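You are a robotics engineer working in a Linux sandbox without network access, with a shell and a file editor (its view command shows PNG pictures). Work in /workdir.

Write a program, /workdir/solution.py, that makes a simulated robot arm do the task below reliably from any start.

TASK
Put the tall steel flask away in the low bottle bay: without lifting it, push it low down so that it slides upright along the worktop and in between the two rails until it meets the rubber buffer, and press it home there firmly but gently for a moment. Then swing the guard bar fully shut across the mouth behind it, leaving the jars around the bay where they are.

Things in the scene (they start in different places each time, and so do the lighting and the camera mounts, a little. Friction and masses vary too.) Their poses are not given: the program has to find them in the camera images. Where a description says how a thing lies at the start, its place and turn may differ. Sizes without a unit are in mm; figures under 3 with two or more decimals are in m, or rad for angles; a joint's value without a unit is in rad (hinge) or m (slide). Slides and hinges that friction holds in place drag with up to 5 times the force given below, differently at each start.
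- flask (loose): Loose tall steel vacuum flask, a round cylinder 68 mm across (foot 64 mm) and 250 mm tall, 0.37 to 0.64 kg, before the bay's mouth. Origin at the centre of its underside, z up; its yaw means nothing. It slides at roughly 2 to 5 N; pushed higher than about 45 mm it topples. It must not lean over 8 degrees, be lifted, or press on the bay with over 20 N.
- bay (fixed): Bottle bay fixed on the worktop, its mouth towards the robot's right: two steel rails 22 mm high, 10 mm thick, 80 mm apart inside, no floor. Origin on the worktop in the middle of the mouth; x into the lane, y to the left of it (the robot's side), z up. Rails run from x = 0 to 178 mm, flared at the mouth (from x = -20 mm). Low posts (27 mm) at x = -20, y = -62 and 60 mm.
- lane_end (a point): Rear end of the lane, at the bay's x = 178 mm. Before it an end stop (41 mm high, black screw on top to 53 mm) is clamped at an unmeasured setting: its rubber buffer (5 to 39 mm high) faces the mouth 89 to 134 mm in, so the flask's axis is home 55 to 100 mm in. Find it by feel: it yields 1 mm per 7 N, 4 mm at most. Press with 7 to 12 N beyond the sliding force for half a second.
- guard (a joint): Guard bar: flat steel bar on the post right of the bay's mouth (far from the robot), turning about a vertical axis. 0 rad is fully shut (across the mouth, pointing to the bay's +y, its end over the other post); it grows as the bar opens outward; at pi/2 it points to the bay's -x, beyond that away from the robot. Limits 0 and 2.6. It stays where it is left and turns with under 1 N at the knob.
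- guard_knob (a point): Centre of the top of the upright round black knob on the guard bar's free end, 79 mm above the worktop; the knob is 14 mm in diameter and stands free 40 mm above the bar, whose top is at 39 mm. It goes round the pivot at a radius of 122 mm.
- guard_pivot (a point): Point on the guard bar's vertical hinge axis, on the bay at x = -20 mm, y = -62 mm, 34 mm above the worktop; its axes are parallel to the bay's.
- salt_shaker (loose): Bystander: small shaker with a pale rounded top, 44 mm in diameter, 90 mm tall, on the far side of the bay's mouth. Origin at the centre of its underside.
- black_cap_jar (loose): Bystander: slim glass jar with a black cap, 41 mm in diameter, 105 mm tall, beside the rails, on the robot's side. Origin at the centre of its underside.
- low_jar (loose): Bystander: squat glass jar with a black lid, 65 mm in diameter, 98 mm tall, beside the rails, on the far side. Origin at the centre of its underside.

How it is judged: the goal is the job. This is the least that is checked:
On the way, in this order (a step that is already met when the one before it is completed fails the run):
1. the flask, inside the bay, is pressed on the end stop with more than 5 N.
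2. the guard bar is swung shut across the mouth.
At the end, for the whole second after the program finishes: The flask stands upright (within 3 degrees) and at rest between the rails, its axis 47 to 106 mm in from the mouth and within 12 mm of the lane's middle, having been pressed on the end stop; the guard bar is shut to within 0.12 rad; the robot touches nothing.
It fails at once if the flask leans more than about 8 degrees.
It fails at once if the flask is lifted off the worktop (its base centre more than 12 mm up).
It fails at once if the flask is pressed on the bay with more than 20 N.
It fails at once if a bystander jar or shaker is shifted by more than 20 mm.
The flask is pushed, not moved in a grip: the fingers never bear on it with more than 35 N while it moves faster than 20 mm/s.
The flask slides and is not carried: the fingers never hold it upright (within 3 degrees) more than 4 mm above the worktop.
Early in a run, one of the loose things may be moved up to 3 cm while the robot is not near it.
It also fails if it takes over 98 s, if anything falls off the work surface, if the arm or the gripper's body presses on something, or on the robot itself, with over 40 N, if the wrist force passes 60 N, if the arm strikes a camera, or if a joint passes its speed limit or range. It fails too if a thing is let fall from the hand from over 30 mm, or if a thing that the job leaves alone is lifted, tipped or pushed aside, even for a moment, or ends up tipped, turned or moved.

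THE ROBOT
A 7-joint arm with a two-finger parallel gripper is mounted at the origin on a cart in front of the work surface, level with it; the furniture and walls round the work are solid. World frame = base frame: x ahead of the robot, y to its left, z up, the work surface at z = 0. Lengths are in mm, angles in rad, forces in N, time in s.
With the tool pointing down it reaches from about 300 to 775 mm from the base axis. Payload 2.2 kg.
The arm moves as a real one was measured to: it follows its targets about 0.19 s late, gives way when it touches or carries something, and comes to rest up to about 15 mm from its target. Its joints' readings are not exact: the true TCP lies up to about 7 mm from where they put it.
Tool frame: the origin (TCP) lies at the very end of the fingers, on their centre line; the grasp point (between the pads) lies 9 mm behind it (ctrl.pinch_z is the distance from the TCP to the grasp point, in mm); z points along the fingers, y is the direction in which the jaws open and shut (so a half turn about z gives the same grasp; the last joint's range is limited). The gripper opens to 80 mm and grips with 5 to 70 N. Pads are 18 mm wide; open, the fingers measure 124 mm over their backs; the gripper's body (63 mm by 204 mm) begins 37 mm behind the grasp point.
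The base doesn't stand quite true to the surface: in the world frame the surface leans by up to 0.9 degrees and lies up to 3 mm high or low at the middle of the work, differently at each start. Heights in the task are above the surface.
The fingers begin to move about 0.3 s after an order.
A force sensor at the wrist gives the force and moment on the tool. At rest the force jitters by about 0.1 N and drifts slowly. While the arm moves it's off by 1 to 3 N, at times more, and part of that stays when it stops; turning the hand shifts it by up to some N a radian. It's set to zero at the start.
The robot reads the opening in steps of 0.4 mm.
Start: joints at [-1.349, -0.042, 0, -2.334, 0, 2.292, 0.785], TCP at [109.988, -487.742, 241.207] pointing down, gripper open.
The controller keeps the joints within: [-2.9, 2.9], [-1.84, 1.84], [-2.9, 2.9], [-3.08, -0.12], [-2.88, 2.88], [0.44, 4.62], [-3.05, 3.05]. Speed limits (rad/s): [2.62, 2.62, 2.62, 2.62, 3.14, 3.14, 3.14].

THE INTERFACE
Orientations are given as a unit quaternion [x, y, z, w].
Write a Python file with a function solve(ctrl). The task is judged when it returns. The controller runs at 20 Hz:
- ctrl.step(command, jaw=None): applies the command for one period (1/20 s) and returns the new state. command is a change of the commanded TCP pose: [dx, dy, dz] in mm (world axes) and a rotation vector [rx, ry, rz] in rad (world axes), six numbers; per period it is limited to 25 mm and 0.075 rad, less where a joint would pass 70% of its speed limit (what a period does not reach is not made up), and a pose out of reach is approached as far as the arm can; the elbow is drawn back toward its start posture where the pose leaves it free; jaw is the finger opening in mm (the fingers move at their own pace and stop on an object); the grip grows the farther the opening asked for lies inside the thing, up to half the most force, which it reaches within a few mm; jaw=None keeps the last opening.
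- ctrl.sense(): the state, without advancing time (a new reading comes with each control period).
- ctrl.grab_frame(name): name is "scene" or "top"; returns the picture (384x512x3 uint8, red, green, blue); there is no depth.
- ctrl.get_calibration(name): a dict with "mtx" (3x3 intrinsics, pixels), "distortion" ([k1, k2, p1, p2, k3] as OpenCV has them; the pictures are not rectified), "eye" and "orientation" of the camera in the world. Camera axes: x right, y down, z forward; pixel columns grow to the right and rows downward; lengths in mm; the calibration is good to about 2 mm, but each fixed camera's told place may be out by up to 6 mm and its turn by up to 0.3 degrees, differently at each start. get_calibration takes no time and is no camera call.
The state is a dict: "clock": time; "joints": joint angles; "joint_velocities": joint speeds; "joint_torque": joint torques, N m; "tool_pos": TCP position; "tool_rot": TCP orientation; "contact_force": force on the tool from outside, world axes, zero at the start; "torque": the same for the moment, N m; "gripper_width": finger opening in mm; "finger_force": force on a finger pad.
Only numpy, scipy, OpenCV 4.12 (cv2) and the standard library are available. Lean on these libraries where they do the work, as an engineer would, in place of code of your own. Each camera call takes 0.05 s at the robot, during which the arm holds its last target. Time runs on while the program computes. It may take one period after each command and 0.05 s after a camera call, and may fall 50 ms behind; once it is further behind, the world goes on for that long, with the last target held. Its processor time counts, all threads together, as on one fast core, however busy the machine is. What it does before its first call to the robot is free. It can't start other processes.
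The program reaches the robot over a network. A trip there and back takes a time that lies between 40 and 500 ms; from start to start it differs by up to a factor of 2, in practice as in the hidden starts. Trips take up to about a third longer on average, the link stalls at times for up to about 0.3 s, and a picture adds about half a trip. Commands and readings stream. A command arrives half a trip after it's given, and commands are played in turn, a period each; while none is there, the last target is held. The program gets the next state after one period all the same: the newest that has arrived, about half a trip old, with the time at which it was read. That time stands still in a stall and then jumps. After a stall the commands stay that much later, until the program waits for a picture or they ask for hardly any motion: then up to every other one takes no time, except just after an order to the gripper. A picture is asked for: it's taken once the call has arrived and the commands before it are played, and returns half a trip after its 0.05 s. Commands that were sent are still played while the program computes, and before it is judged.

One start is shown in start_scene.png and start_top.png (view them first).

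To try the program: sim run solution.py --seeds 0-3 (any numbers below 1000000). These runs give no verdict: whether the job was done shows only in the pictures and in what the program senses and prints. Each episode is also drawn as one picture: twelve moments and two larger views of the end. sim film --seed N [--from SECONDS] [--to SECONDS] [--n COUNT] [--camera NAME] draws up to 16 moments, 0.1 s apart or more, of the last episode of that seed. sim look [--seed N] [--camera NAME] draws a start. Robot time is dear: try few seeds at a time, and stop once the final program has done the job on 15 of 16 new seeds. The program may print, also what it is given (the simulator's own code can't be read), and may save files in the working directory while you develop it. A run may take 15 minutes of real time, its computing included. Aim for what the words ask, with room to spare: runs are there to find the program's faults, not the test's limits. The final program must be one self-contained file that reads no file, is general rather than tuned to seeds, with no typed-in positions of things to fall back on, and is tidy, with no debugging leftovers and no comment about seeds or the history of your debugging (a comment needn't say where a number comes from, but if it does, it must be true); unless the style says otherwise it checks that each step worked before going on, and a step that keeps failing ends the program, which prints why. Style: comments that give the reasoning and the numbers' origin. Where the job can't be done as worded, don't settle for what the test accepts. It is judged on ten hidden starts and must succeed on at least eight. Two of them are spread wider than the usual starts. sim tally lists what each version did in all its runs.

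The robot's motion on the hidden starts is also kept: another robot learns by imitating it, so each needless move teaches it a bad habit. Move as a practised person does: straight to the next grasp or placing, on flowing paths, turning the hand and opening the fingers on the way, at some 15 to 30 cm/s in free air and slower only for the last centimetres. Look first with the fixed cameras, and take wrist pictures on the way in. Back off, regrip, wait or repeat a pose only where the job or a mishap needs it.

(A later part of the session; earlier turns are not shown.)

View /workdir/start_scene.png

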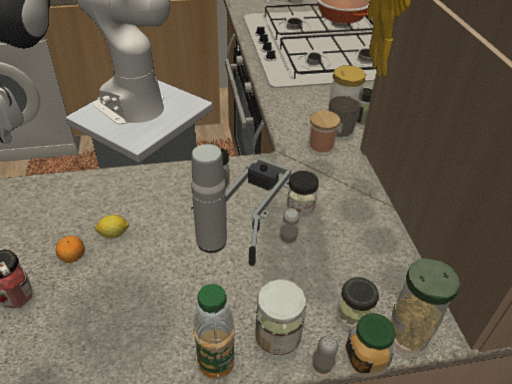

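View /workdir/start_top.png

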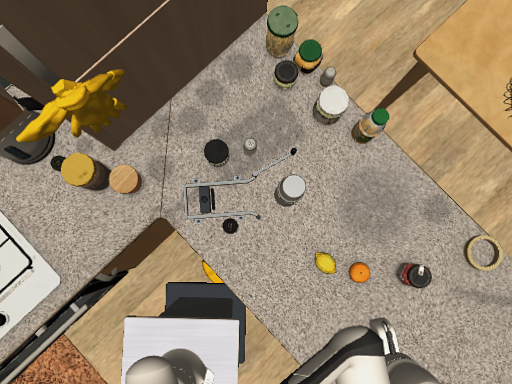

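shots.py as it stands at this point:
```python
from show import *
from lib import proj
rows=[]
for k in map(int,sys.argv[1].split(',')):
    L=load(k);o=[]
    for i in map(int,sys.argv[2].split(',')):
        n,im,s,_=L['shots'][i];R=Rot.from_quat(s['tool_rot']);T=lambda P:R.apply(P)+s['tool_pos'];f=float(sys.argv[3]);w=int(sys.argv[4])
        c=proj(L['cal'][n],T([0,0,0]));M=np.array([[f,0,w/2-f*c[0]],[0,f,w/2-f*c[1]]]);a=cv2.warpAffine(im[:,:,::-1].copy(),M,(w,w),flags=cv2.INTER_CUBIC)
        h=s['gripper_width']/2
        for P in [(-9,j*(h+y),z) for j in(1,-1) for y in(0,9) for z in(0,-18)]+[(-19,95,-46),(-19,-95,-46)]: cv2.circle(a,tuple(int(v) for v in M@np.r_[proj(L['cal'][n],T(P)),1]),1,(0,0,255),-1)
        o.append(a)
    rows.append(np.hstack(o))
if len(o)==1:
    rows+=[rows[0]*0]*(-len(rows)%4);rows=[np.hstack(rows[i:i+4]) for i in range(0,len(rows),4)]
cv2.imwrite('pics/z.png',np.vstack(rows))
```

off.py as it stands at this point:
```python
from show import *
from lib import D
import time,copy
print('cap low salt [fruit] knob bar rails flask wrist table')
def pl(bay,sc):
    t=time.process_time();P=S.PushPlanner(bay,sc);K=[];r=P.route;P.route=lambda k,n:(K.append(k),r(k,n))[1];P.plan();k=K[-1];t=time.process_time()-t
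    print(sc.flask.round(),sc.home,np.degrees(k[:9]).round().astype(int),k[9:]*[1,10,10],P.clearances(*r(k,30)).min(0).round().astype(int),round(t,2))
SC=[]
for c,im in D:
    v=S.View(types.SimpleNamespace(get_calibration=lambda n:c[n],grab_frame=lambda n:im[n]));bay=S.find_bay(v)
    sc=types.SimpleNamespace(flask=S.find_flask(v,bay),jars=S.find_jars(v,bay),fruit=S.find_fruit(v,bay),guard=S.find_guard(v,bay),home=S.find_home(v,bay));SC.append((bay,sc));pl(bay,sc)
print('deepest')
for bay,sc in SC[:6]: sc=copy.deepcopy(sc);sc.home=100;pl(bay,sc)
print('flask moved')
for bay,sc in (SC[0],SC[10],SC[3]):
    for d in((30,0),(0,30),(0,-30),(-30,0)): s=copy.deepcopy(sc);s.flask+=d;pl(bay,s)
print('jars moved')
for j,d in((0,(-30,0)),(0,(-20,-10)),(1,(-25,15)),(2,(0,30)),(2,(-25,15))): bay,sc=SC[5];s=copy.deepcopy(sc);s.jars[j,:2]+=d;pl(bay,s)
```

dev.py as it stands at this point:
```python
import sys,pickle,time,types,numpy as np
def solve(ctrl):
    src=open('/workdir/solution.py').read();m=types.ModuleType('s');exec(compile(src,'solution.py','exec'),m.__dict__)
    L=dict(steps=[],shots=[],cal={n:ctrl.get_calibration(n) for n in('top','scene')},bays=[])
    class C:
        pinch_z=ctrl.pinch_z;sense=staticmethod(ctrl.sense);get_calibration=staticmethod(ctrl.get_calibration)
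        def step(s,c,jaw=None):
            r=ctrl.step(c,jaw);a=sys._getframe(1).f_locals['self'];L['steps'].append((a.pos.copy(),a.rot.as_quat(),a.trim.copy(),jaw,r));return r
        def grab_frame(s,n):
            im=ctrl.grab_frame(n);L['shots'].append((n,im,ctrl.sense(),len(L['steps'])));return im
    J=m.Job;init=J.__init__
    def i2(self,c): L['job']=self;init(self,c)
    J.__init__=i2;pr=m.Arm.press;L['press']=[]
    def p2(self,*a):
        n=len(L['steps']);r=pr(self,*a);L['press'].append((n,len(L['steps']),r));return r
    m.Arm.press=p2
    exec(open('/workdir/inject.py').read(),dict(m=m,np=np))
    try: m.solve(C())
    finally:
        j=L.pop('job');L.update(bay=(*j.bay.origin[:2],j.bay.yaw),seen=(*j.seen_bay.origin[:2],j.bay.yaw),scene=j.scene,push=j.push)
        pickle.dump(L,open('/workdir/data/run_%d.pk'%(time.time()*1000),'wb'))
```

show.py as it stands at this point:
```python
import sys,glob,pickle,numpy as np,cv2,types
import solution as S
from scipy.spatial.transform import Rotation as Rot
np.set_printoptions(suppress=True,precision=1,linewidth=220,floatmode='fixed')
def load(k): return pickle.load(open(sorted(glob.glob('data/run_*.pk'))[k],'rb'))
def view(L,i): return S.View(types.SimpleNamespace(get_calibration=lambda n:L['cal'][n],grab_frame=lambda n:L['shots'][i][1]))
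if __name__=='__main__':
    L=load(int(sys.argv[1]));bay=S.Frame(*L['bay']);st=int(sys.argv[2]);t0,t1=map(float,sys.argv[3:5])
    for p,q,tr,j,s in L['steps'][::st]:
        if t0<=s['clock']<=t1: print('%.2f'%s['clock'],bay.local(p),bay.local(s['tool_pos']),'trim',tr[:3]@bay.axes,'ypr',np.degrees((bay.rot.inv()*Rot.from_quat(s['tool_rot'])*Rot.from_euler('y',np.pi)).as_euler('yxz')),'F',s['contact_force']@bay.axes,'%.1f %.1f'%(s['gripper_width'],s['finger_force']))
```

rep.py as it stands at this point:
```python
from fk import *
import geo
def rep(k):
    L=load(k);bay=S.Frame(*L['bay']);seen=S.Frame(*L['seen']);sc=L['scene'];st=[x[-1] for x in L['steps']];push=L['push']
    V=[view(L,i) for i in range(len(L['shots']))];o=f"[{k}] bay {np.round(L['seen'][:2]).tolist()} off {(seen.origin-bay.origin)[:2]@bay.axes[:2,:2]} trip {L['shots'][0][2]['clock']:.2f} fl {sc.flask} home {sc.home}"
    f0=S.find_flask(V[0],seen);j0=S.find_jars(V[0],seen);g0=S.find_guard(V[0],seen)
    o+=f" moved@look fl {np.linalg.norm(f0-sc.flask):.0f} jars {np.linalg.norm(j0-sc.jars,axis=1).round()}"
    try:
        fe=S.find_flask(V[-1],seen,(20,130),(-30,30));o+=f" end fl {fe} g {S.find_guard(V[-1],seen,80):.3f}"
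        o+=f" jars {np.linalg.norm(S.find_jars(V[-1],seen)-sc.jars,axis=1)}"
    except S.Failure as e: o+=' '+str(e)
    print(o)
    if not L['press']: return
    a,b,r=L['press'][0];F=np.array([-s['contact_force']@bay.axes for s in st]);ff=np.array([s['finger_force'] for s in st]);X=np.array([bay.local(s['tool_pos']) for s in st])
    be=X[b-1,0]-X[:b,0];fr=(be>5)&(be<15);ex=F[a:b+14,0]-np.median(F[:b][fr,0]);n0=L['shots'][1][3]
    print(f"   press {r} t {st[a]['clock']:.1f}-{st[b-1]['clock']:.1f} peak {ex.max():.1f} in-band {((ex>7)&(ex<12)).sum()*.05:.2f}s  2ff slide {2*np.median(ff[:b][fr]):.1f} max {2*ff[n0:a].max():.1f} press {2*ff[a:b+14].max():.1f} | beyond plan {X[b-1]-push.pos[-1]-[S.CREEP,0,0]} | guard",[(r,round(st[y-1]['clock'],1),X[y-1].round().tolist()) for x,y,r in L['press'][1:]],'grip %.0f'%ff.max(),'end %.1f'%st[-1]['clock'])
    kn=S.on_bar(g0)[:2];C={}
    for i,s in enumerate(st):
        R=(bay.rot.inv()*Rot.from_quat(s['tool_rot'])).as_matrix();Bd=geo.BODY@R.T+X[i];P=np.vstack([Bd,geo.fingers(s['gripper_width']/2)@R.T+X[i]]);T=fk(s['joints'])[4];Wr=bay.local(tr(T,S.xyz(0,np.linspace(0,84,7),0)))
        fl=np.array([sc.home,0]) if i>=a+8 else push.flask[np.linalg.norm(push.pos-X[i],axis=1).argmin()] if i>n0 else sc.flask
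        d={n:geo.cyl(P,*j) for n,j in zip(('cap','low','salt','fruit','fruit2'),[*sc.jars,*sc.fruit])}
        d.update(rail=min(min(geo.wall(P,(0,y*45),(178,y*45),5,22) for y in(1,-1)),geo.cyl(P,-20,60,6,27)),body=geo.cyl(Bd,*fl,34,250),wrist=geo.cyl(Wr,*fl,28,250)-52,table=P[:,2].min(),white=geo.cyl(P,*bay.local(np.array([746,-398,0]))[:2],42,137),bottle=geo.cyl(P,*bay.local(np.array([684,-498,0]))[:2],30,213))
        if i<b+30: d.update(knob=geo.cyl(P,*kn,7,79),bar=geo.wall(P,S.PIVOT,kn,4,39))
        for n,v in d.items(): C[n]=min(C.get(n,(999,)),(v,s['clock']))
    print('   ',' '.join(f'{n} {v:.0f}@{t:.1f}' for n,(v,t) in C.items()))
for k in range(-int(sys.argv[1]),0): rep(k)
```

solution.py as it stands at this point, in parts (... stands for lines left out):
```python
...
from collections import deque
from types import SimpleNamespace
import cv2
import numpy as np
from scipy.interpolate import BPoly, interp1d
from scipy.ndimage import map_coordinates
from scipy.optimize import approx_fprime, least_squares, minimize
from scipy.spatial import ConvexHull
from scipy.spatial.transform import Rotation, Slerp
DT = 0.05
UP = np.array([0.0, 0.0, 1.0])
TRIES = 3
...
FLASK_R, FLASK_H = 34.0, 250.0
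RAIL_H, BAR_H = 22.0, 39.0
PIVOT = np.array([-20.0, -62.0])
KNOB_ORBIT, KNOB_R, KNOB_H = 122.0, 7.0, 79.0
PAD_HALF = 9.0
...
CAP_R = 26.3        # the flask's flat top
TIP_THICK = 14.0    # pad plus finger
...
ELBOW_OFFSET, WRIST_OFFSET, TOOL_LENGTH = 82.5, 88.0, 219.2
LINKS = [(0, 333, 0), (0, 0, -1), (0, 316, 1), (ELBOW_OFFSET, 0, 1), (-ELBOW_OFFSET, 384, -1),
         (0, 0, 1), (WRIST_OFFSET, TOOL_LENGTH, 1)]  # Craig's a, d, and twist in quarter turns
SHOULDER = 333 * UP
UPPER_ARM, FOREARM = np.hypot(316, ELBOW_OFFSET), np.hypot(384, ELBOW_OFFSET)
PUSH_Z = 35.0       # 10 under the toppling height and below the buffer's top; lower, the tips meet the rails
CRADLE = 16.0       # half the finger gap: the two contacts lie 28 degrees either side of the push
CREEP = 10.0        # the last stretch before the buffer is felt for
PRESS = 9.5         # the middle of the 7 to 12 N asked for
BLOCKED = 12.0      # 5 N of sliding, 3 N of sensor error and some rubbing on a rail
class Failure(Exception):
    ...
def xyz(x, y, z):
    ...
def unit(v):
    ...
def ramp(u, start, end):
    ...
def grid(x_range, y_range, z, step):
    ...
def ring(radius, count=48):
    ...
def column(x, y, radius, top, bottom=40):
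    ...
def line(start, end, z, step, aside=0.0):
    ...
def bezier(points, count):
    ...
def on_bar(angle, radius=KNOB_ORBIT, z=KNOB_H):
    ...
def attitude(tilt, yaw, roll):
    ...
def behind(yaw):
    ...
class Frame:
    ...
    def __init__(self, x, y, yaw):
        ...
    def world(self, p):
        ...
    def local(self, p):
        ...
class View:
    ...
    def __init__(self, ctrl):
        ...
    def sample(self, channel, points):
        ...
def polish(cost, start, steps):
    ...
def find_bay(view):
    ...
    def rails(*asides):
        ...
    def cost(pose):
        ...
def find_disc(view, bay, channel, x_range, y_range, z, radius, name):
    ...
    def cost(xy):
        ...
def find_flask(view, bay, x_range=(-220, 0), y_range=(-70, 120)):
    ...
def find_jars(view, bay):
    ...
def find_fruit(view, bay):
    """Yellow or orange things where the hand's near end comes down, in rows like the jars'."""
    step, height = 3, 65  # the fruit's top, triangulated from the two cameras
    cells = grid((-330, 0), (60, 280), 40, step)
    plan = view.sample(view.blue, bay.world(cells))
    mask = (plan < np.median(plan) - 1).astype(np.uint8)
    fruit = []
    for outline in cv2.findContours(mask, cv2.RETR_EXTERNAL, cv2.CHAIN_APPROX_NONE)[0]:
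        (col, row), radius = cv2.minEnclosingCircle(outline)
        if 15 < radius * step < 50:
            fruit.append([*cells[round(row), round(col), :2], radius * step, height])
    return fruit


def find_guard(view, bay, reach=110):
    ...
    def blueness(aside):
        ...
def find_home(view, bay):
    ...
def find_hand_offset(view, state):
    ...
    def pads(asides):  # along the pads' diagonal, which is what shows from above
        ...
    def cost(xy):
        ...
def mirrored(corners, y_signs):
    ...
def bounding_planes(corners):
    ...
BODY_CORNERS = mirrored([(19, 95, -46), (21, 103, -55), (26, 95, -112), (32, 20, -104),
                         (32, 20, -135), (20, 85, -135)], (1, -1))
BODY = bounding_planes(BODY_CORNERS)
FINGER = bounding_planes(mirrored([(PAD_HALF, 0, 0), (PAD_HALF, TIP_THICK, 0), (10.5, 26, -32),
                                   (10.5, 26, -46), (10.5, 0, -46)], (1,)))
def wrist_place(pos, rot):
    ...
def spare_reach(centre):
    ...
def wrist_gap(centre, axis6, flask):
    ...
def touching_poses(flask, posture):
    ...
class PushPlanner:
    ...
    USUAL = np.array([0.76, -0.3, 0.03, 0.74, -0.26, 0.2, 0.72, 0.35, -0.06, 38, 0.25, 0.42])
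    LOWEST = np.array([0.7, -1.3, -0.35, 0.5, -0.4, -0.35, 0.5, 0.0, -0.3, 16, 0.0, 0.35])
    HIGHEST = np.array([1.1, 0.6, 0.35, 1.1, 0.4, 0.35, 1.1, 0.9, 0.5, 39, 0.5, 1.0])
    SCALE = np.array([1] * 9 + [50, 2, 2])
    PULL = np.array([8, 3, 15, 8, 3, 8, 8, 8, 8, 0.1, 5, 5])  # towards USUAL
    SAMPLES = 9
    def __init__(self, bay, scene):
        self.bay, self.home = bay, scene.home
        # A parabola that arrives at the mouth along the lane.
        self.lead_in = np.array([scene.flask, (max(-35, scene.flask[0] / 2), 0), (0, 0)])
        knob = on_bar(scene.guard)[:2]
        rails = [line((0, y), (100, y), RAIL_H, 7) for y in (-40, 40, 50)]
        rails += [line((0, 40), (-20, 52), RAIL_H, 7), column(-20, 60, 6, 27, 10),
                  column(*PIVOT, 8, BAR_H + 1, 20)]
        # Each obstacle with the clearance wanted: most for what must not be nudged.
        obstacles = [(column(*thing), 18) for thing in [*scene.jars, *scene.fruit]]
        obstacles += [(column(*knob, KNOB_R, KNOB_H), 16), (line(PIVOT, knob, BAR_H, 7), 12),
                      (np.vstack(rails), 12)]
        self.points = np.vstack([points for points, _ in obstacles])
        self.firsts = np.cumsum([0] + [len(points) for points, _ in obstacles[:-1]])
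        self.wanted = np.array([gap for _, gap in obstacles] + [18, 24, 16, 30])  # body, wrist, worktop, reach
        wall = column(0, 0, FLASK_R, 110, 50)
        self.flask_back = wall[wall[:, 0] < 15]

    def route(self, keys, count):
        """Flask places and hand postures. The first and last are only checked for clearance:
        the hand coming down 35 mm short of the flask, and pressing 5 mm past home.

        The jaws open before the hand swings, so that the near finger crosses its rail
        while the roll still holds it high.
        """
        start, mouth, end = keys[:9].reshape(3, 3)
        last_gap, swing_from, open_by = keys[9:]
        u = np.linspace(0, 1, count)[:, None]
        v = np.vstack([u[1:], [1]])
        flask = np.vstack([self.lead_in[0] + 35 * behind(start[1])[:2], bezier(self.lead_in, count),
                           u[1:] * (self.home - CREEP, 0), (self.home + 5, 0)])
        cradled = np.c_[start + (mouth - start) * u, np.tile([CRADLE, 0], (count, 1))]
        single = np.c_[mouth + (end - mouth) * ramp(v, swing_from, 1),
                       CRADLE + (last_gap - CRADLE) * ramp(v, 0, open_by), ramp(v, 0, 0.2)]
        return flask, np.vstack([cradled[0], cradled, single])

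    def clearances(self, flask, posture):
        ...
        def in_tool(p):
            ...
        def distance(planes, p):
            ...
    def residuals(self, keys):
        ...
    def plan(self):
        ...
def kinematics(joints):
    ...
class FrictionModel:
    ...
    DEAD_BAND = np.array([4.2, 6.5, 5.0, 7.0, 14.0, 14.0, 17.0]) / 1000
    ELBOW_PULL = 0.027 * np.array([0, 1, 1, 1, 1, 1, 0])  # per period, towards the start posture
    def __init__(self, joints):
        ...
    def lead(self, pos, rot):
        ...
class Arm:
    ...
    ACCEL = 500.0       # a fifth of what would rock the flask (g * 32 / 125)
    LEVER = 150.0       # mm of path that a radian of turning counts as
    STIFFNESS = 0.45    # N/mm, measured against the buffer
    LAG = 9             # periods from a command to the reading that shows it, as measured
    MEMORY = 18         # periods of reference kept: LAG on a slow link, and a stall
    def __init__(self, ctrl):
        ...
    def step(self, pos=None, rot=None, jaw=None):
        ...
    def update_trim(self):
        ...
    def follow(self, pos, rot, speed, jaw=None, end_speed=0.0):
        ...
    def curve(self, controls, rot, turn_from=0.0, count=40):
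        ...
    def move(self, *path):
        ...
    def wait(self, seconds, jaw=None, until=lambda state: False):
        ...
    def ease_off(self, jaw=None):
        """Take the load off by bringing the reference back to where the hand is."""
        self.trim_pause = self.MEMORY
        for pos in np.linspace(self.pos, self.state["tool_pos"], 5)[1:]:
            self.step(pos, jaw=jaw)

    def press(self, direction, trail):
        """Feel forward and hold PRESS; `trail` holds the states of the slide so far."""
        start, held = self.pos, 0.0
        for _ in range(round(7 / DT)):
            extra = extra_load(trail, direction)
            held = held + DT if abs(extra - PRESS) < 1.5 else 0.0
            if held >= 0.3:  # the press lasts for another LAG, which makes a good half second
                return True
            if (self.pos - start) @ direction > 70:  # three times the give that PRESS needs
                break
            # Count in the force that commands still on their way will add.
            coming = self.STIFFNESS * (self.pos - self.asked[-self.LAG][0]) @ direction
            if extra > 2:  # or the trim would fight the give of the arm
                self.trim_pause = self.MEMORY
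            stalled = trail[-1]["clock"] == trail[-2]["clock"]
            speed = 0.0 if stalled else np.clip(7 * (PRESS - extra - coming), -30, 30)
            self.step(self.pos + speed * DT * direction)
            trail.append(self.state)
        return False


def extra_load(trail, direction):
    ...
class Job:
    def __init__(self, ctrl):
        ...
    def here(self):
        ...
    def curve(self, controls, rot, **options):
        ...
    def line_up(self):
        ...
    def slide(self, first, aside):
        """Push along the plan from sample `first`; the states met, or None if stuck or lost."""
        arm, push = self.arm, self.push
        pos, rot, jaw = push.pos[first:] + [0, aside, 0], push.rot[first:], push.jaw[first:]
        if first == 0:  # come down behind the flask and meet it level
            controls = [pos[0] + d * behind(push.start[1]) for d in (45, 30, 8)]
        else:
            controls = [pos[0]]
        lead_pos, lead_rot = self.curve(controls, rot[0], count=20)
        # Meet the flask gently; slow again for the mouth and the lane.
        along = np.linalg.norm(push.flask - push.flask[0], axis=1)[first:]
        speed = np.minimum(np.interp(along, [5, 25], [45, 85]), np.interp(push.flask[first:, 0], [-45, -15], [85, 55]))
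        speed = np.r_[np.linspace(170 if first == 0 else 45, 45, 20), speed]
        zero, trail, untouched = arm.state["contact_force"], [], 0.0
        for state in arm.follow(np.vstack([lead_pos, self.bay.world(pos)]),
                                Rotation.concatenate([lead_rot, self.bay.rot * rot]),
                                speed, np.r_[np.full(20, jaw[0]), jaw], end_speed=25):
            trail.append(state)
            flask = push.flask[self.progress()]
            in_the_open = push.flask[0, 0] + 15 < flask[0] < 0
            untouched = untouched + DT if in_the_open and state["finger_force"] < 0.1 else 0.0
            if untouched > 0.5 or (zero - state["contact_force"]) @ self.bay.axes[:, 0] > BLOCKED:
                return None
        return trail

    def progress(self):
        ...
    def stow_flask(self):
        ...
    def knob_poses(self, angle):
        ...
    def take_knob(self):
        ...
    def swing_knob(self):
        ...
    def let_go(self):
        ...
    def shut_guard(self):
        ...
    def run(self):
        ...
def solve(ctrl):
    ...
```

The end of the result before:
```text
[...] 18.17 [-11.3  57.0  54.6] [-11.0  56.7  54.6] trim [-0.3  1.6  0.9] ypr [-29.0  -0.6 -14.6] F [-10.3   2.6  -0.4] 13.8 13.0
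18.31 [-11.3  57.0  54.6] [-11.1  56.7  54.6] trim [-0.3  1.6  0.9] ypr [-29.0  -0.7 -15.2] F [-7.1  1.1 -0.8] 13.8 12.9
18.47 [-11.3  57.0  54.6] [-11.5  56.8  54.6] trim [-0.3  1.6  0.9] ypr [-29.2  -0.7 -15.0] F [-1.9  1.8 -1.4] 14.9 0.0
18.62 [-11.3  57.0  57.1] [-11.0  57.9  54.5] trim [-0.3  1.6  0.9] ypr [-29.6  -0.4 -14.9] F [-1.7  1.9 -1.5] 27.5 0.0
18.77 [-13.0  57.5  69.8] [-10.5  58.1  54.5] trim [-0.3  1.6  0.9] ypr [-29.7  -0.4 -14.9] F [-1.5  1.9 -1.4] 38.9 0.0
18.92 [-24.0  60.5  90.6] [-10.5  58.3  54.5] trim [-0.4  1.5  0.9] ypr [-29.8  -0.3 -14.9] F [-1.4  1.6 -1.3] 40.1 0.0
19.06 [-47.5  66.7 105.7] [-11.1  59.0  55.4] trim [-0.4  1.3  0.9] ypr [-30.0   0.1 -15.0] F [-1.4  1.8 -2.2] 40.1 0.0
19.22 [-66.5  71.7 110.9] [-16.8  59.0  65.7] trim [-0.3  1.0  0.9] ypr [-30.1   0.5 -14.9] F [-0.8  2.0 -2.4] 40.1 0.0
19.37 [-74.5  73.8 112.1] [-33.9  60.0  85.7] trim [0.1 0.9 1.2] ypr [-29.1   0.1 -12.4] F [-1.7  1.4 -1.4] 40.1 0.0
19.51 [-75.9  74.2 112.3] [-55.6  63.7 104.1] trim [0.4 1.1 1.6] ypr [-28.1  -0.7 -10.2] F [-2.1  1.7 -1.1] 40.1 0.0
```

```bash
cd /workdir; python3 shots.py -2,-1 2 5 640; python3 - <<'E'
s=open('solution.py').read()
def R(a,b):
    global s
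    assert s.count(a)==1,(s.count(a),a); s=s.replace(a,b)
R("step, height = 3, 65  # the fruit's top, triangulated from the two cameras","step = 3")
R("radius * step, height])","radius * step, 60])  # as tall as wide, about")
R("[(column(*thing), 18) for thing in [*scene.jars, *scene.fruit]]","[(column(*jar), 18) for jar in scene.jars]\n        obstacles += [(column(*fruit), 10) for fruit in scene.fruit]  # rounder than a column")
R("u[1:] * (self.home - CREEP, 0), (self.home + 5, 0)])","u[1:] * (self.home - CREEP, 4), (self.home + 8, 4)])")
R("pressing 5 mm past home.","pressing, which takes it up to\n        8 mm past home. Let out of the cradle, the flask drifts about 4 mm towards the near rail.")
R('''            in_the_open =''','''            if self.bay.local(arm.pos)[0] > push.pos[len(push.pos) // 2, 0]:
                arm.trim_pause = arm.MEMORY  # in the lane, trimming would fight the rails and the buffer
            in_the_open =''')
R('''            if extra > 2:  # or the trim would fight the give of the arm
                self.trim_pause = self.MEMORY
''','''            self.trim_pause = self.MEMORY
''')
open('solution.py','w').write(s)
s=open('rep.py').read()
s=s.replace("[(r,round(st[y-1]['clock'],1),X[y-1].round().tolist()) for x,y,r in L['press'][1:]]","(lambda g:(X[g][X[g][:,0].argmax()]-[-15.7,59.2,57.3],'F %.0f'%(F[g][:,0].max()-F[-1,0])))(np.array([i>b+20 and ff[i]>2 and st[i]['gripper_width']<16 for i in range(len(st))]))")
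s=s.replace("|  beyond","| beyond").replace("[S.CREEP,0,0]}","[S.CREEP,0,0]} rot {np.degrees((Rot.from_quat(st[b-1]['tool_rot'])*(bay.rot*push.rot[-1]).inv()).as_rotvec())@bay.axes}")
open('rep.py','w').write(s)
E
OMP_NUM_THREADS=1 python3 off.py | head -19; sim run dev.py --seeds 11,20-24 | grep -v "drawn\|printed"; OMP_NUM_THREADS=1 python3 rep.py 6; sim tally | tail -3
```

View /workdir/pics/z.png

```text
cap low salt [fruit] knob bar rails flask wrist table
[-100.0   50.0] 58.0 [ 45 -20   2  42 -18  13  42   8   1] [37.0  3.0  4.4] [ 19  58  39  32  14   8   7  20  22  16 208] 0.22
[-122.0   21.0] 91.0 [ 43 -31   7  42 -18  13  43  27  -6] [39.0  2.6  4.2] [ 14  30  52   8  74  14   8   7  19  22  14 162] 0.24
[-114.0   42.0] 71.5 [ 44 -17   4  42 -17  15  43  18  -5] [38.4  2.5  4.2] [ 15  46  42  69  39  17   9   8  20  23  15 214] 0.11
[-134.0   26.0] 55.5 [ 43  -9   5  42 -12  14  43  11   0] [34.8  2.7  4.4] [17 47 59  8 21 20 10  9 20 23 16 54] 0.23
[-107.0   20.0] 88.5 [ 44 -14   4  42 -13  15  41  26  -6] [38.9  2.6  4.1] [ 15  33  39  95  49  22  10   8  19  22  14 184] 0.14
[-90.0  33.0] 85.0 [ 45 -25   2  42 -18  13  41  26  -6] [38.9  2.2  3.9] [ 14  36  43  34 106  14   8   6  19  22  14 160] 0.12
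[-138.0   21.0] 82.0 [ 44 -26   5  42 -18  14  42  23  -5] [39.0  2.4  4.2] [ 15  39  32   8  67  14   8   8  19  22  14 162] 0.12
[-126.0   51.0] 66.0 [ 45 -23   3  42 -18  13  43  14  -4] [39.0  2.5  4.2] [ 16  50  52  12  14   8   7  20  22  16 192] 0.13
[-109.0   23.0] 72.0 [ 43 -28   9  42 -17  15  43  16  -5] [39.0  2.6  4.4] [ 15  49  54   7  68  19  10   8  20  23  15 157] 0.41
[-101.0   49.0] 69.0 [ 44 -19   3  42 -12  13  43  19  -5] [37.5  2.7  4.4] [ 16  40  45  37  22   9   7  20  22  15 188] 0.1
[-115.0    5.0] 67.0 [ 45 -13   3  42 -12  13  42  14   0] [38.6  2.9  5.0] [ 16  38  43  32  82  16   9   7  20  22  16 109] 0.16
[-127.0   53.0] 100.0 [ 44 -22   3  43 -18  13  41  29  -6] [39.0  3.3  4.9] [ 13  29  43  23  18  14   8   7  18  21  14 271] 0.17
deepest
[-100.0   50.0] 100 [ 45 -20   2  42 -18  13  41  28  -6] [39.0  3.1  4.3] [ 13  32  28  31  14   8   6  18  22  14 209] 0.13
[-122.0   21.0] 100 [ 43 -31   7  43 -18  13  40  30  -6] [38.9  1.8  3.6] [ 12  24  53   8  75  14   8   6  17  22  14 161] 0.22
[-114.0   42.0] 100 [ 44 -13   3  42 -12  11  48  15 -10] [38.7  1.8  3.8] [  2  41  42  65  38  14   5   5  20  22   6 204] 0.14
[-134.0   26.0] 100 [ 43  -8   4  44 -12  14  40  30  -6] [39.0  1.5  3.6] [12 20 45  8 21 20  9  6 17 22 14 53] 0.2
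[-107.0   20.0] 100 [ 44 -11   3  42  -9  14  48  14 -10] [38.5  1.7  4.4] [  3  40  50  84  47  19   5   7  19  22   6 175] 0.2
seed 11: ran (21.67 s, 0.61 s of it while the program computed)
  peaks (forces smoothed over 0.04 s; joint_speed as a share of its limit): {'wrist_N': 10.42, 'joint_speed': 0.32}
    Done: flask 103 mm in, 4 mm off the middle; guard at -0.06 rad.
seed 20: ran (20.13 s, 0.31 s of it while the program computed)
  peaks (forces smoothed over 0.04 s; joint_speed as a share of its limit): {'wrist_N': 12.19, 'joint_speed': 0.29}
    Done: flask 79 mm in, 7 mm off the middle; guard at -0.02 rad.
seed 21: ran (19.34 s, 0.56 s of it while the program computed)
  peaks (forces smoothed over 0.04 s; joint_speed as a share of its limit): {'wrist_N': 10.27, 'joint_speed': 0.31}
    Done: flask 77 mm in, 2 mm off the middle; guard at 0.00 rad.
seed 22: ran (21.72 s, 0.33 s of it while the program computed)
  peaks (forces smoothed over 0.04 s; joint_speed as a share of its limit): {'wrist_N': 16.71, 'joint_speed': 0.29}
    Done: flask 74 mm in, 4 mm off the middle; guard at -0.02 rad.
seed 23: ran (20.09 s, 0.42 s of it while the program computed)
  peaks (forces smoothed over 0.04 s; joint_speed as a share of its limit): {'wrist_N': 12.02, 'joint_speed': 0.31}
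    Done: flask 60 mm in, 6 mm off the middle; guard at -0.03 rad.
seed 24: ran (20.35 s, 0.55 s of it while the program computed)
  peaks (forces smoothed over 0.04 s; joint_speed as a share of its limit): {'wrist_N': 15.37, 'joint_speed': 0.28}
    Done: flask 82 mm in, 6 mm off the middle; guard at 0.00 rad.
6 run
[-6] bay [482.0, -102.0] off [10.2 -6.0] trip 0.19 fl [-107.1   52.3] home 76.0 moved@look fl 0 jars [0.0 0.0 0.0] end fl [77.0  1.9] g 0.001 jars [0.0 0.0 0.9]
   press True t 8.2-10.7 peak 9.2 in-band 0.85s  2ff slide 0.8 max 1.3 press 9.8 | beyond plan [ 7.2 -9.5 -0.4] rot [-0.7  0.7 -2.1] | guard (array([ 1.4, -2.4,  0.2]), 'F 6') grip 15 end 17.7
    cap 11@10.9 low 43@10.9 salt 34@11.7 fruit 40@17.0 fruit2 23@4.2 rail 5@6.8 body 17@6.5 wrist 19@7.3 table 14@6.6 white 125@13.9 bottle 162@14.1 knob 24@6.2 bar 7@6.4
[-5] bay [481.0, -218.0] off [-1.5 -2.7] trip 0.29 fl [-90.9   6.4] home 76.0 moved@look fl 0 jars [0.0 0.0 0.0] end fl [78.7  6.8] g -0.015 jars [0.0 0.1 0.0]
   press True t 8.0-10.4 peak 8.7 in-band 0.95s  2ff slide 1.2 max 1.9 press 10.3 | beyond plan [ 7.9 -0.9 -0.6] rot [-0.9  1.8 -1.8] | guard (array([ 3.1, -3.3,  0.3]), 'F 8') grip 14 end 18.3
    cap 11@10.7 low 54@10.7 salt 27@12.8 fruit 72@4.1 rail 6@6.6 body 15@10.7 wrist 20@10.7 table 15@6.0 white 64@14.4 bottle 74@14.3 knob 10@5.5 bar 7@6.1
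[-4] bay [541.0, -159.0] off [ 2.2 -0.5] trip 0.32 fl [-115.3   52.2] home 73.0 moved@look fl 0 jars [0.0 0.0 0.0] end fl [74.3  3.9] g -0.023 jars [0.0 0.0 0.8]
   press True t 8.7-10.9 peak 10.5 in-band 1.00s  2ff slide 0.7 max 1.2 press 11.4 | beyond plan [ 8.8 -0.8  1.8] rot [-0.8  1.7 -1.4] | guard (array([-0.8, -1.9,  1.1]), 'F 12') grip 12 end 19.6
    cap 8@11.5 low 53@11.2 salt 23@13.5 fruit 18@4.3 fruit2 78@4.3 rail 5@7.2 body 13@11.5 wrist 19@7.2 table 15@6.9 white 51@15.6 bottle 91@16.0 knob 14@6.5 bar 5@7.0
[-3] bay [470.0, -92.0] off [2.0 5.4] trip 0.26 fl [-127.0   53.0] home 100.0 moved@look fl 0 jars [0.0 0.0 0.0] end fl [103.4   3.5] g -0.057 jars [0.0 0.0 0.0]
   press True t 9.6-12.2 peak 9.2 in-band 0.85s  2ff slide 0.9 max 1.6 press 10.1 | beyond plan [10.4 -5.3 -0.5] rot [-0.9  1.1 -1.8] | guard (array([ 5.6, -3.1, -1.3]), 'F 7') grip 13 end 19.9
    cap 3@12.0 low 26@12.4 salt 30@13.3 fruit 25@8.9 fruit2 21@4.5 rail 5@7.0 body 9@10.6 wrist 15@12.4 table 12@12.6 white 145@15.8 bottle 180@15.8 knob 17@6.2 bar 6@7.0
[-2] bay [443.0, -180.0] off [11.0 -1.3] trip 0.23 fl [-112.6   35.4] home 85.0 moved@look fl 0 jars [0.0 0.0 0.0] end fl [81.8  6.4] g 0.000 jars [0.0 0.0 0.3]
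   press True t 8.6-10.9 peak 8.6 in-band 0.90s  2ff slide 1.0 max 1.4 press 9.7 | beyond plan [7.2 2.5 3.6] rot [-0.6  1.4 -1.3] | guard (array([ 4.5, -2.9,  4.5]), 'F 8') grip 12 end 18.6
    cap 9@11.2 low 40@11.2 salt 35@13.2 fruit -1@4.0 fruit2 49@4.0 rail 3@6.7 body 11@8.8 wrist 21@6.2 table 14@4.2 white 112@14.8 bottle 120@14.7 knob 4@5.5 bar 11@6.2
[-1] bay [449.0, -104.0] off [ 1.0 -1.3] trip 0.26 fl [-104.4   48.6] home 58.0 moved@look fl 0 jars [0.0 0.0 0.0] end fl [59.9  6.0] g -0.030 jars [0.0 0.0 0.0]
   press True t 7.8-9.9 peak 9.5 in-band 0.95s  2ff slide 1.0 max 1.9 press 10.4 | beyond plan [ 8.4 -7.2 -1.1] rot [-0.6  0.8 -2.1] | guard (array([ 1.3, -0.7, -2.4]), 'F 12') grip 15 end 18.1
    cap 12@10.3 low 51@10.3 salt 32@12.4 fruit 21@17.3 fruit2 24@4.2 rail 3@6.8 body 17@10.3 wrist 20@10.3 table 15@6.5 white 149@13.4 bottle 181@13.0 knob 24@6.2 bar 8@6.4
version 4, dev.py: 1 runs, on seeds 1; peak wrist force 7 N, highest fall 0 mm, largest shift of a thing to be left alone 0 mm
version 5, dev.py: 11 runs, on seeds 0,3,11,20-24; peak wrist force 17 N, highest fall 0 mm, largest shift of a thing to be left alone 2 mm
The program as it stands hasn't run.
```

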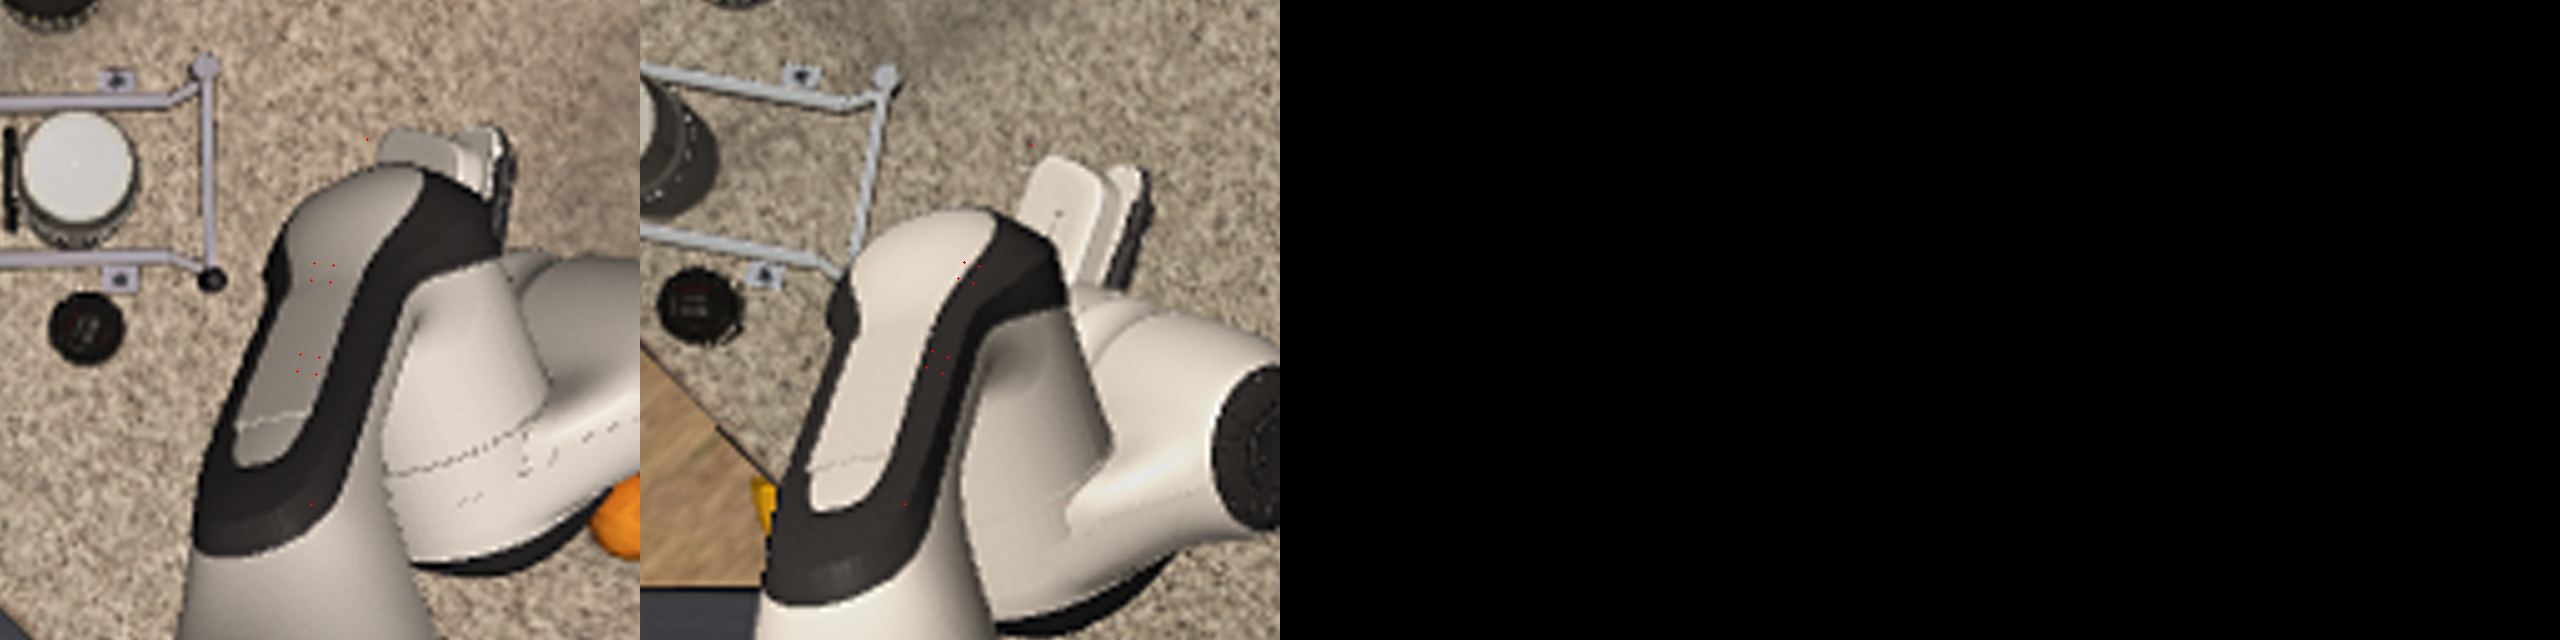

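```bash
cd /workdir; python3 show.py -2 3 2.4 8; python3 -c "
from show import *
L=load(-2);print(L['scene'],np.degrees(L['push'].start))"; python3 show.py -6 4 5.5 11.3
```

```text
2.48 [-190.6   66.6   82.7] [-196.7   96.1  122.4] trim [-3.0 -1.0  0.1] ypr [-34.2  -1.2 -15.6] F [ 1.2 -0.2  1.1] 31.8 0.0
2.63 [-189.9   66.2   80.0] [-193.1   79.3   98.2] trim [-3.3 -1.2  0.1] ypr [-38.3  -0.1 -19.0] F [ 0.4 -0.2 -0.0] 31.8 0.0
2.78 [-189.9   66.2   80.0] [-189.5   70.3   82.2] trim [-3.5 -1.6  0.3] ypr [-40.1   0.2 -19.4] F [ 0.6 -1.0 -0.8] 31.8 0.0
3.25 [-190.1   64.6   73.6] [-190.8   67.3   77.0] trim [-3.5 -1.8  0.6] ypr [-40.4   0.2 -19.5] F [0.4 0.1 0.1] 31.8 0.0
3.40 [-189.9   60.5   58.7] [-190.9   67.2   77.1] trim [-3.4 -2.0  1.1] ypr [-40.4   0.2 -19.5] F [0.5 0.1 0.0] 31.8 0.0
3.55 [-185.5   54.6   40.2] [-191.7   66.7   76.7] trim [-3.2 -2.2  1.3] ypr [-40.4   0.3 -19.7] F [-0.0  0.1  0.5] 31.8 0.0
3.70 [-176.6   50.4   31.7] [-191.3   65.9   70.0] trim [-2.9 -2.4  1.4] ypr [-40.5   1.0 -19.7] F [0.6 0.5 0.6] 31.8 0.0
3.85 [-166.0   47.7   29.5] [-186.7   64.4   53.2] trim [-2.9 -2.7  1.4] ypr [-40.4   4.0 -18.1] F [0.4 0.7 1.2] 31.8 0.0
4.00 [-158.0   46.0   29.3] [-176.1   58.3   37.4] trim [-3.3 -3.3  1.4] ypr [-41.0   8.5 -15.2] F [-0.2  0.0 -0.8] 31.8 0.0
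4.15 [-151.3   44.6   29.3] [-165.0   49.8   28.4] trim [-3.7 -3.9  1.2] ypr [-41.2  11.8 -12.9] F [-0.1  0.1  0.3] 31.8 0.0
4.30 [-144.9   42.5   29.3] [-156.0   41.6   26.4] trim [-3.9 -3.9  1.5] ypr [-41.0  12.6 -12.2] F [ 0.3 -0.4  0.6] 31.8 0.0
4.45 [-137.9   39.6   29.3] [-152.4   37.8   26.8] trim [-4.1 -3.1  1.9] ypr [-40.9  12.9 -12.1] F [-0.1 -0.5  0.5] 31.8 0.0
4.59 [-128.5   35.7   29.2] [-150.4   35.8   27.2] trim [-3.8 -2.0  2.2] ypr [-41.0  13.0 -12.1] F [-1.0  0.6  0.2] 31.8 0.5
4.75 [-117.0   31.3   29.2] [-147.3   34.4   27.1] trim [-3.3 -0.8  2.6] ypr [-41.1  13.1 -12.0] F [-1.8  0.5  0.6] 31.8 0.6
4.90 [-105.1   26.9   29.2] [-140.6   31.9   27.1] trim [-2.8  0.3  2.9] ypr [-41.3  13.0 -12.2] F [-1.8  0.6  0.2] 31.8 0.7
5.05 [-93.1  22.9  29.2] [-129.8   27.9   27.2] trim [-2.4  1.4  3.2] ypr [-41.5  12.8 -12.6] F [-1.3  0.3  1.1] 31.8 0.6
5.20 [-81.0  19.3  29.2] [-116.9   23.7   27.5] trim [-2.1  2.3  3.4] ypr [-41.6  12.5 -13.0] F [-1.2  0.0  0.8] 31.8 0.6
5.35 [-69.5  16.4  29.1] [-103.8   20.3   27.7] trim [-1.8  3.0  3.6] ypr [-41.7  12.2 -13.5] F [-1.2 -0.4  0.4] 31.8 0.6
5.50 [-59.5  14.3  29.1] [-91.5  17.2  27.9] trim [-1.6  3.7  3.8] ypr [-41.8  11.8 -14.1] F [-0.9  0.2  0.2] 31.8 0.5
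5.65 [-50.6  12.9  29.1] [-79.4  14.9  28.0] trim [-1.4  4.3  4.0] ypr [-41.9  11.5 -14.8] F [-1.0 -0.1  0.8] 31.8 0.5
5.80 [-42.5  12.2  29.1] [-68.2  13.2  28.3] trim [-1.3  4.7  4.1] ypr [-41.9  11.1 -15.4] F [-0.9 -0.6  0.0] 31.8 0.5
5.95 [-34.3  12.4  29.1] [-58.3  12.1  28.6] trim [-1.3  5.0  4.2] ypr [-42.0  10.5 -15.7] F [-1.1  0.1  0.6] 31.8 0.5
6.10 [-27.3  16.3  30.4] [-49.7  11.8  28.6] trim [-1.2  5.1  4.2] ypr [-42.1  10.1 -16.3] F [-1.3 -0.5  0.2] 31.8 0.5
6.25 [-22.0  22.3  31.9] [-42.3  12.5  28.5] trim [-1.2  5.1  4.2] ypr [-42.2   9.7 -17.0] F [-1.5 -0.3  0.3] 31.8 0.6
6.40 [-17.3  28.9  33.3] [-35.4  15.6  28.8] trim [-1.2  5.1  4.2] ypr [-42.3   9.6 -17.3] F [-0.8 -0.6  0.3] 35.4 0.4
6.55 [-11.1  34.0  34.2] [-30.3  20.9  29.8] trim [-1.2  5.1  4.2] ypr [-42.2   9.6 -17.5] F [-0.8 -0.7 -0.2] 43.6 0.4
6.70 [-7.1 37.7 34.1] [-25.2  26.9  31.2] trim [-1.2  5.1  4.2] ypr [-42.1   9.7 -17.5] F [-0.7 -0.7 -0.4] 50.3 0.4
6.85 [-4.2 39.8 33.6] [-20.0  33.3  32.4] trim [-1.2  5.1  4.2] ypr [-42.1   9.6 -17.2] F [-1.0 -0.1 -0.7] 56.6 0.4
7.00 [-1.8 41.3 32.8] [-13.5  39.1  33.3] trim [-1.2  5.1  4.2] ypr [-42.4   8.8 -15.3] F [-0.8  0.1 -0.2] 65.2 0.5
7.15 [ 0.7 43.1 32.0] [-6.5 43.1 32.7] trim [-1.2  5.1  4.2] ypr [-42.6   7.7 -12.4] F [-1.6 -0.4  0.5] 71.9 0.6
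7.30 [ 3.2 44.8 31.3] [-2.4 44.3 31.9] trim [-1.2  5.1  4.2] ypr [-42.5   6.4  -9.5] F [-1.7 -0.6  0.9] 73.5 0.6
7.45 [ 5.5 46.4 30.5] [-0.1 45.6 31.1] trim [-1.2  5.1  4.2] ypr [-42.4   5.1  -6.7] F [-1.9 -0.4  1.0] 73.9 0.6
7.60 [ 7.4 47.9 29.7] [ 1.8 47.1 30.6] trim [-1.2  5.1  4.2] ypr [-42.3   3.8  -3.8] F [-1.7  0.1  0.4] 73.9 0.5
7.75 [ 9.2 49.2 29.0] [ 3.4 48.5 30.1] trim [-1.2  5.1  4.2] ypr [-42.1   2.6  -1.0] F [-1.2 -0.1 -0.9] 73.9 0.5
7.90 [10.9 50.5 28.2] [ 5.6 50.3 29.7] trim [-1.2  5.1  4.2] ypr [-42.1   1.4   1.9] F [-1.8 -0.1 -0.4] 73.9 0.4
namespace(flask=array([-112.6,   35.4]), jars=array([[  58.4,   79.7,   20.5,  105.0],
       [  58.6, -120.9,   32.5,   98.0],
       [  -8.4, -128.8,   22.0,   90.0]]), fruit=[[np.float64(-204.0), np.float64(129.0), 33.05155849456787, 60], [np.float64(-297.0), np.float64(153.0), 27.633152961730957, 60]], guard=np.float64(0.000341894745589027), home=np.float64(85.0)) [ 40.9 -11.5  13.3]
5.65 [-49.9  13.7  29.1] [-67.4  23.6  30.0] trim [-1.3 -2.4 -0.3] ypr [-42.5  10.0 -16.9] F [ 0.6 -0.3  0.9] 31.8 0.5
5.86 [-39.1  11.8  29.2] [-54.3  18.0  29.3] trim [-1.6 -3.0 -0.4] ypr [-42.1  11.5 -16.6] F [-0.2 -0.8  1.2] 31.8 0.6
6.06 [-29.6  15.4  30.9] [-44.2  14.7  29.1] trim [-1.7 -3.3 -0.4] ypr [-41.9  13.0 -16.3] F [-0.3  0.1  0.6] 31.8 0.6
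6.26 [-23.3  23.7  34.0] [-34.8  12.6  29.3] trim [-1.7 -3.3 -0.4] ypr [-41.8  14.3 -16.2] F [-0.0 -0.0  0.9] 32.2 0.4
6.46 [-16.8  31.8  36.6] [-30.2  13.2  29.4] trim [-1.7 -3.3 -0.4] ypr [-42.0  14.4 -15.8] F [-0.1 -0.6  1.6] 40.5 0.4
6.66 [-11.5  36.8  36.6] [-27.1  18.7  30.2] trim [-1.7 -3.3 -0.4] ypr [-42.1  14.9 -16.0] F [-0.5 -1.1  0.7] 49.5 0.5
6.85 [-6.9 43.0 36.2] [-19.8  26.3  31.3] trim [-1.7 -3.3 -0.4] ypr [-42.2  14.2 -14.3] F [ 0.3 -0.7  0.1] 58.2 0.4
7.06 [-3.1 45.4 34.8] [-12.4  33.2  31.5] trim [-1.7 -3.3 -0.4] ypr [-42.6  12.0 -10.7] F [ 0.1 -0.9 -0.5] 68.4 0.4
7.26 [ 0.3 47.4 33.3] [-8.0 38.7 30.9] trim [-1.7 -3.3 -0.4] ypr [-42.7   9.9  -7.1] F [ 0.0 -1.1 -0.2] 75.8 0.5
7.46 [ 3.5 49.3 31.9] [-3.7 42.7 29.3] trim [-1.7 -3.3 -0.4] ypr [-42.9   8.0  -3.6] F [ 0.2 -1.0  0.7] 76.2 0.5
7.66 [ 6.2 51.0 30.5] [ 0.6 46.3 28.0] trim [-1.7 -3.3 -0.4] ypr [-43.0   6.0   0.1] F [ 0.7 -1.0  0.8] 76.2 0.4
7.86 [ 8.9 52.5 29.1] [ 4.3 49.4 27.0] trim [-1.7 -3.3 -0.4] ypr [-43.0   3.9   3.7] F [ 0.6 -0.6  0.8] 76.2 0.4
8.06 [11.8 53.0 27.7] [ 7.8 50.8 26.9] trim [-1.7 -3.3 -0.4] ypr [-43.0   1.7   7.4] F [ 0.3 -0.3  0.2] 76.2 0.4
8.26 [15.9 52.6 27.2] [ 9.8 51.4 26.9] trim [-1.7 -3.3 -0.4] ypr [-42.7  -0.7  10.9] F [ 0.6 -0.5  0.3] 76.2 0.4
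8.46 [21.9 52.6 27.2] [12.0 51.8 26.8] trim [-1.7 -3.3 -0.4] ypr [-42.5  -2.4  13.6] F [ 0.2 -0.1  0.5] 76.2 0.4
8.66 [27.7 52.6 27.2] [14.8 51.5 27.0] trim [-1.7 -3.3 -0.4] ypr [-42.5  -2.5  14.1] F [ 0.4 -0.1  0.3] 76.2 0.4
8.86 [33.4 52.6 27.2] [19.1 50.3 27.3] trim [-1.7 -3.3 -0.4] ypr [-42.7  -2.6  14.1] F [0.6 0.1 0.4] 76.2 0.4
9.06 [39.3 52.6 27.2] [25.0 49.2 27.2] trim [-1.7 -3.3 -0.4] ypr [-42.8  -2.7  14.1] F [0.4 0.2 1.2] 76.2 0.4
9.26 [43.5 52.6 27.2] [27.3 47.5 27.0] trim [-1.7 -3.3 -0.4] ypr [-42.7  -2.8  13.7] F [-2.4  0.6  2.7] 76.2 1.9
9.46 [45.9 52.6 27.2] [28.3 46.2 26.9] trim [-1.7 -3.3 -0.4] ypr [-42.6  -2.9  13.2] F [-4.6  0.6  3.9] 76.2 2.8
9.66 [48.5 52.6 27.2] [28.6 45.2 26.8] trim [-1.7 -3.3 -0.4] ypr [-42.5  -2.9  13.0] F [-4.9  0.5  4.0] 76.2 3.0
9.86 [51.2 52.6 27.2] [28.8 45.1 26.8] trim [-1.7 -3.3 -0.4] ypr [-42.3  -3.0  12.8] F [-5.1  0.8  3.8] 76.2 3.2
10.06 [53.0 52.6 27.2] [29.2 44.5 26.8] trim [-1.7 -3.3 -0.4] ypr [-42.2  -3.0  12.7] F [-6.1  0.4  3.8] 76.2 3.8
10.26 [53.9 52.6 27.2] [29.7 43.6 26.7] trim [-1.7 -3.3 -0.4] ypr [-42.0  -3.1  12.4] F [-7.4  0.3  3.7] 76.2 4.2
10.46 [54.7 52.6 27.2] [30.0 43.1 26.7] trim [-1.7 -3.3 -0.4] ypr [-41.9  -3.1  12.3] F [-7.8  0.1  3.5] 76.2 4.5
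10.66 [55.2 52.6 27.2] [30.1 43.1 26.8] trim [-1.7 -3.3 -0.4] ypr [-41.9  -3.1  12.2] F [-8.2  0.1  3.7] 76.2 4.6
10.86 [30.1 43.1 26.8] [30.2 42.9 26.8] trim [-1.7 -3.3 -0.4] ypr [-41.9  -3.1  12.1] F [-8.7 -0.1  3.9] 76.2 4.9
11.06 [22.0 42.5 31.9] [28.2 43.1 26.9] trim [-1.7 -3.3 -0.4] ypr [-41.9  -2.9  12.1] F [ 0.4 -0.2  1.7] 76.2 0.7
11.26 [ 4.9 34.3 54.5] [22.1 42.7 28.1] trim [-1.7 -3.3 -0.4] ypr [-42.1  -2.6  12.8] F [1.8 0.2 0.9] 76.2 0.0
```

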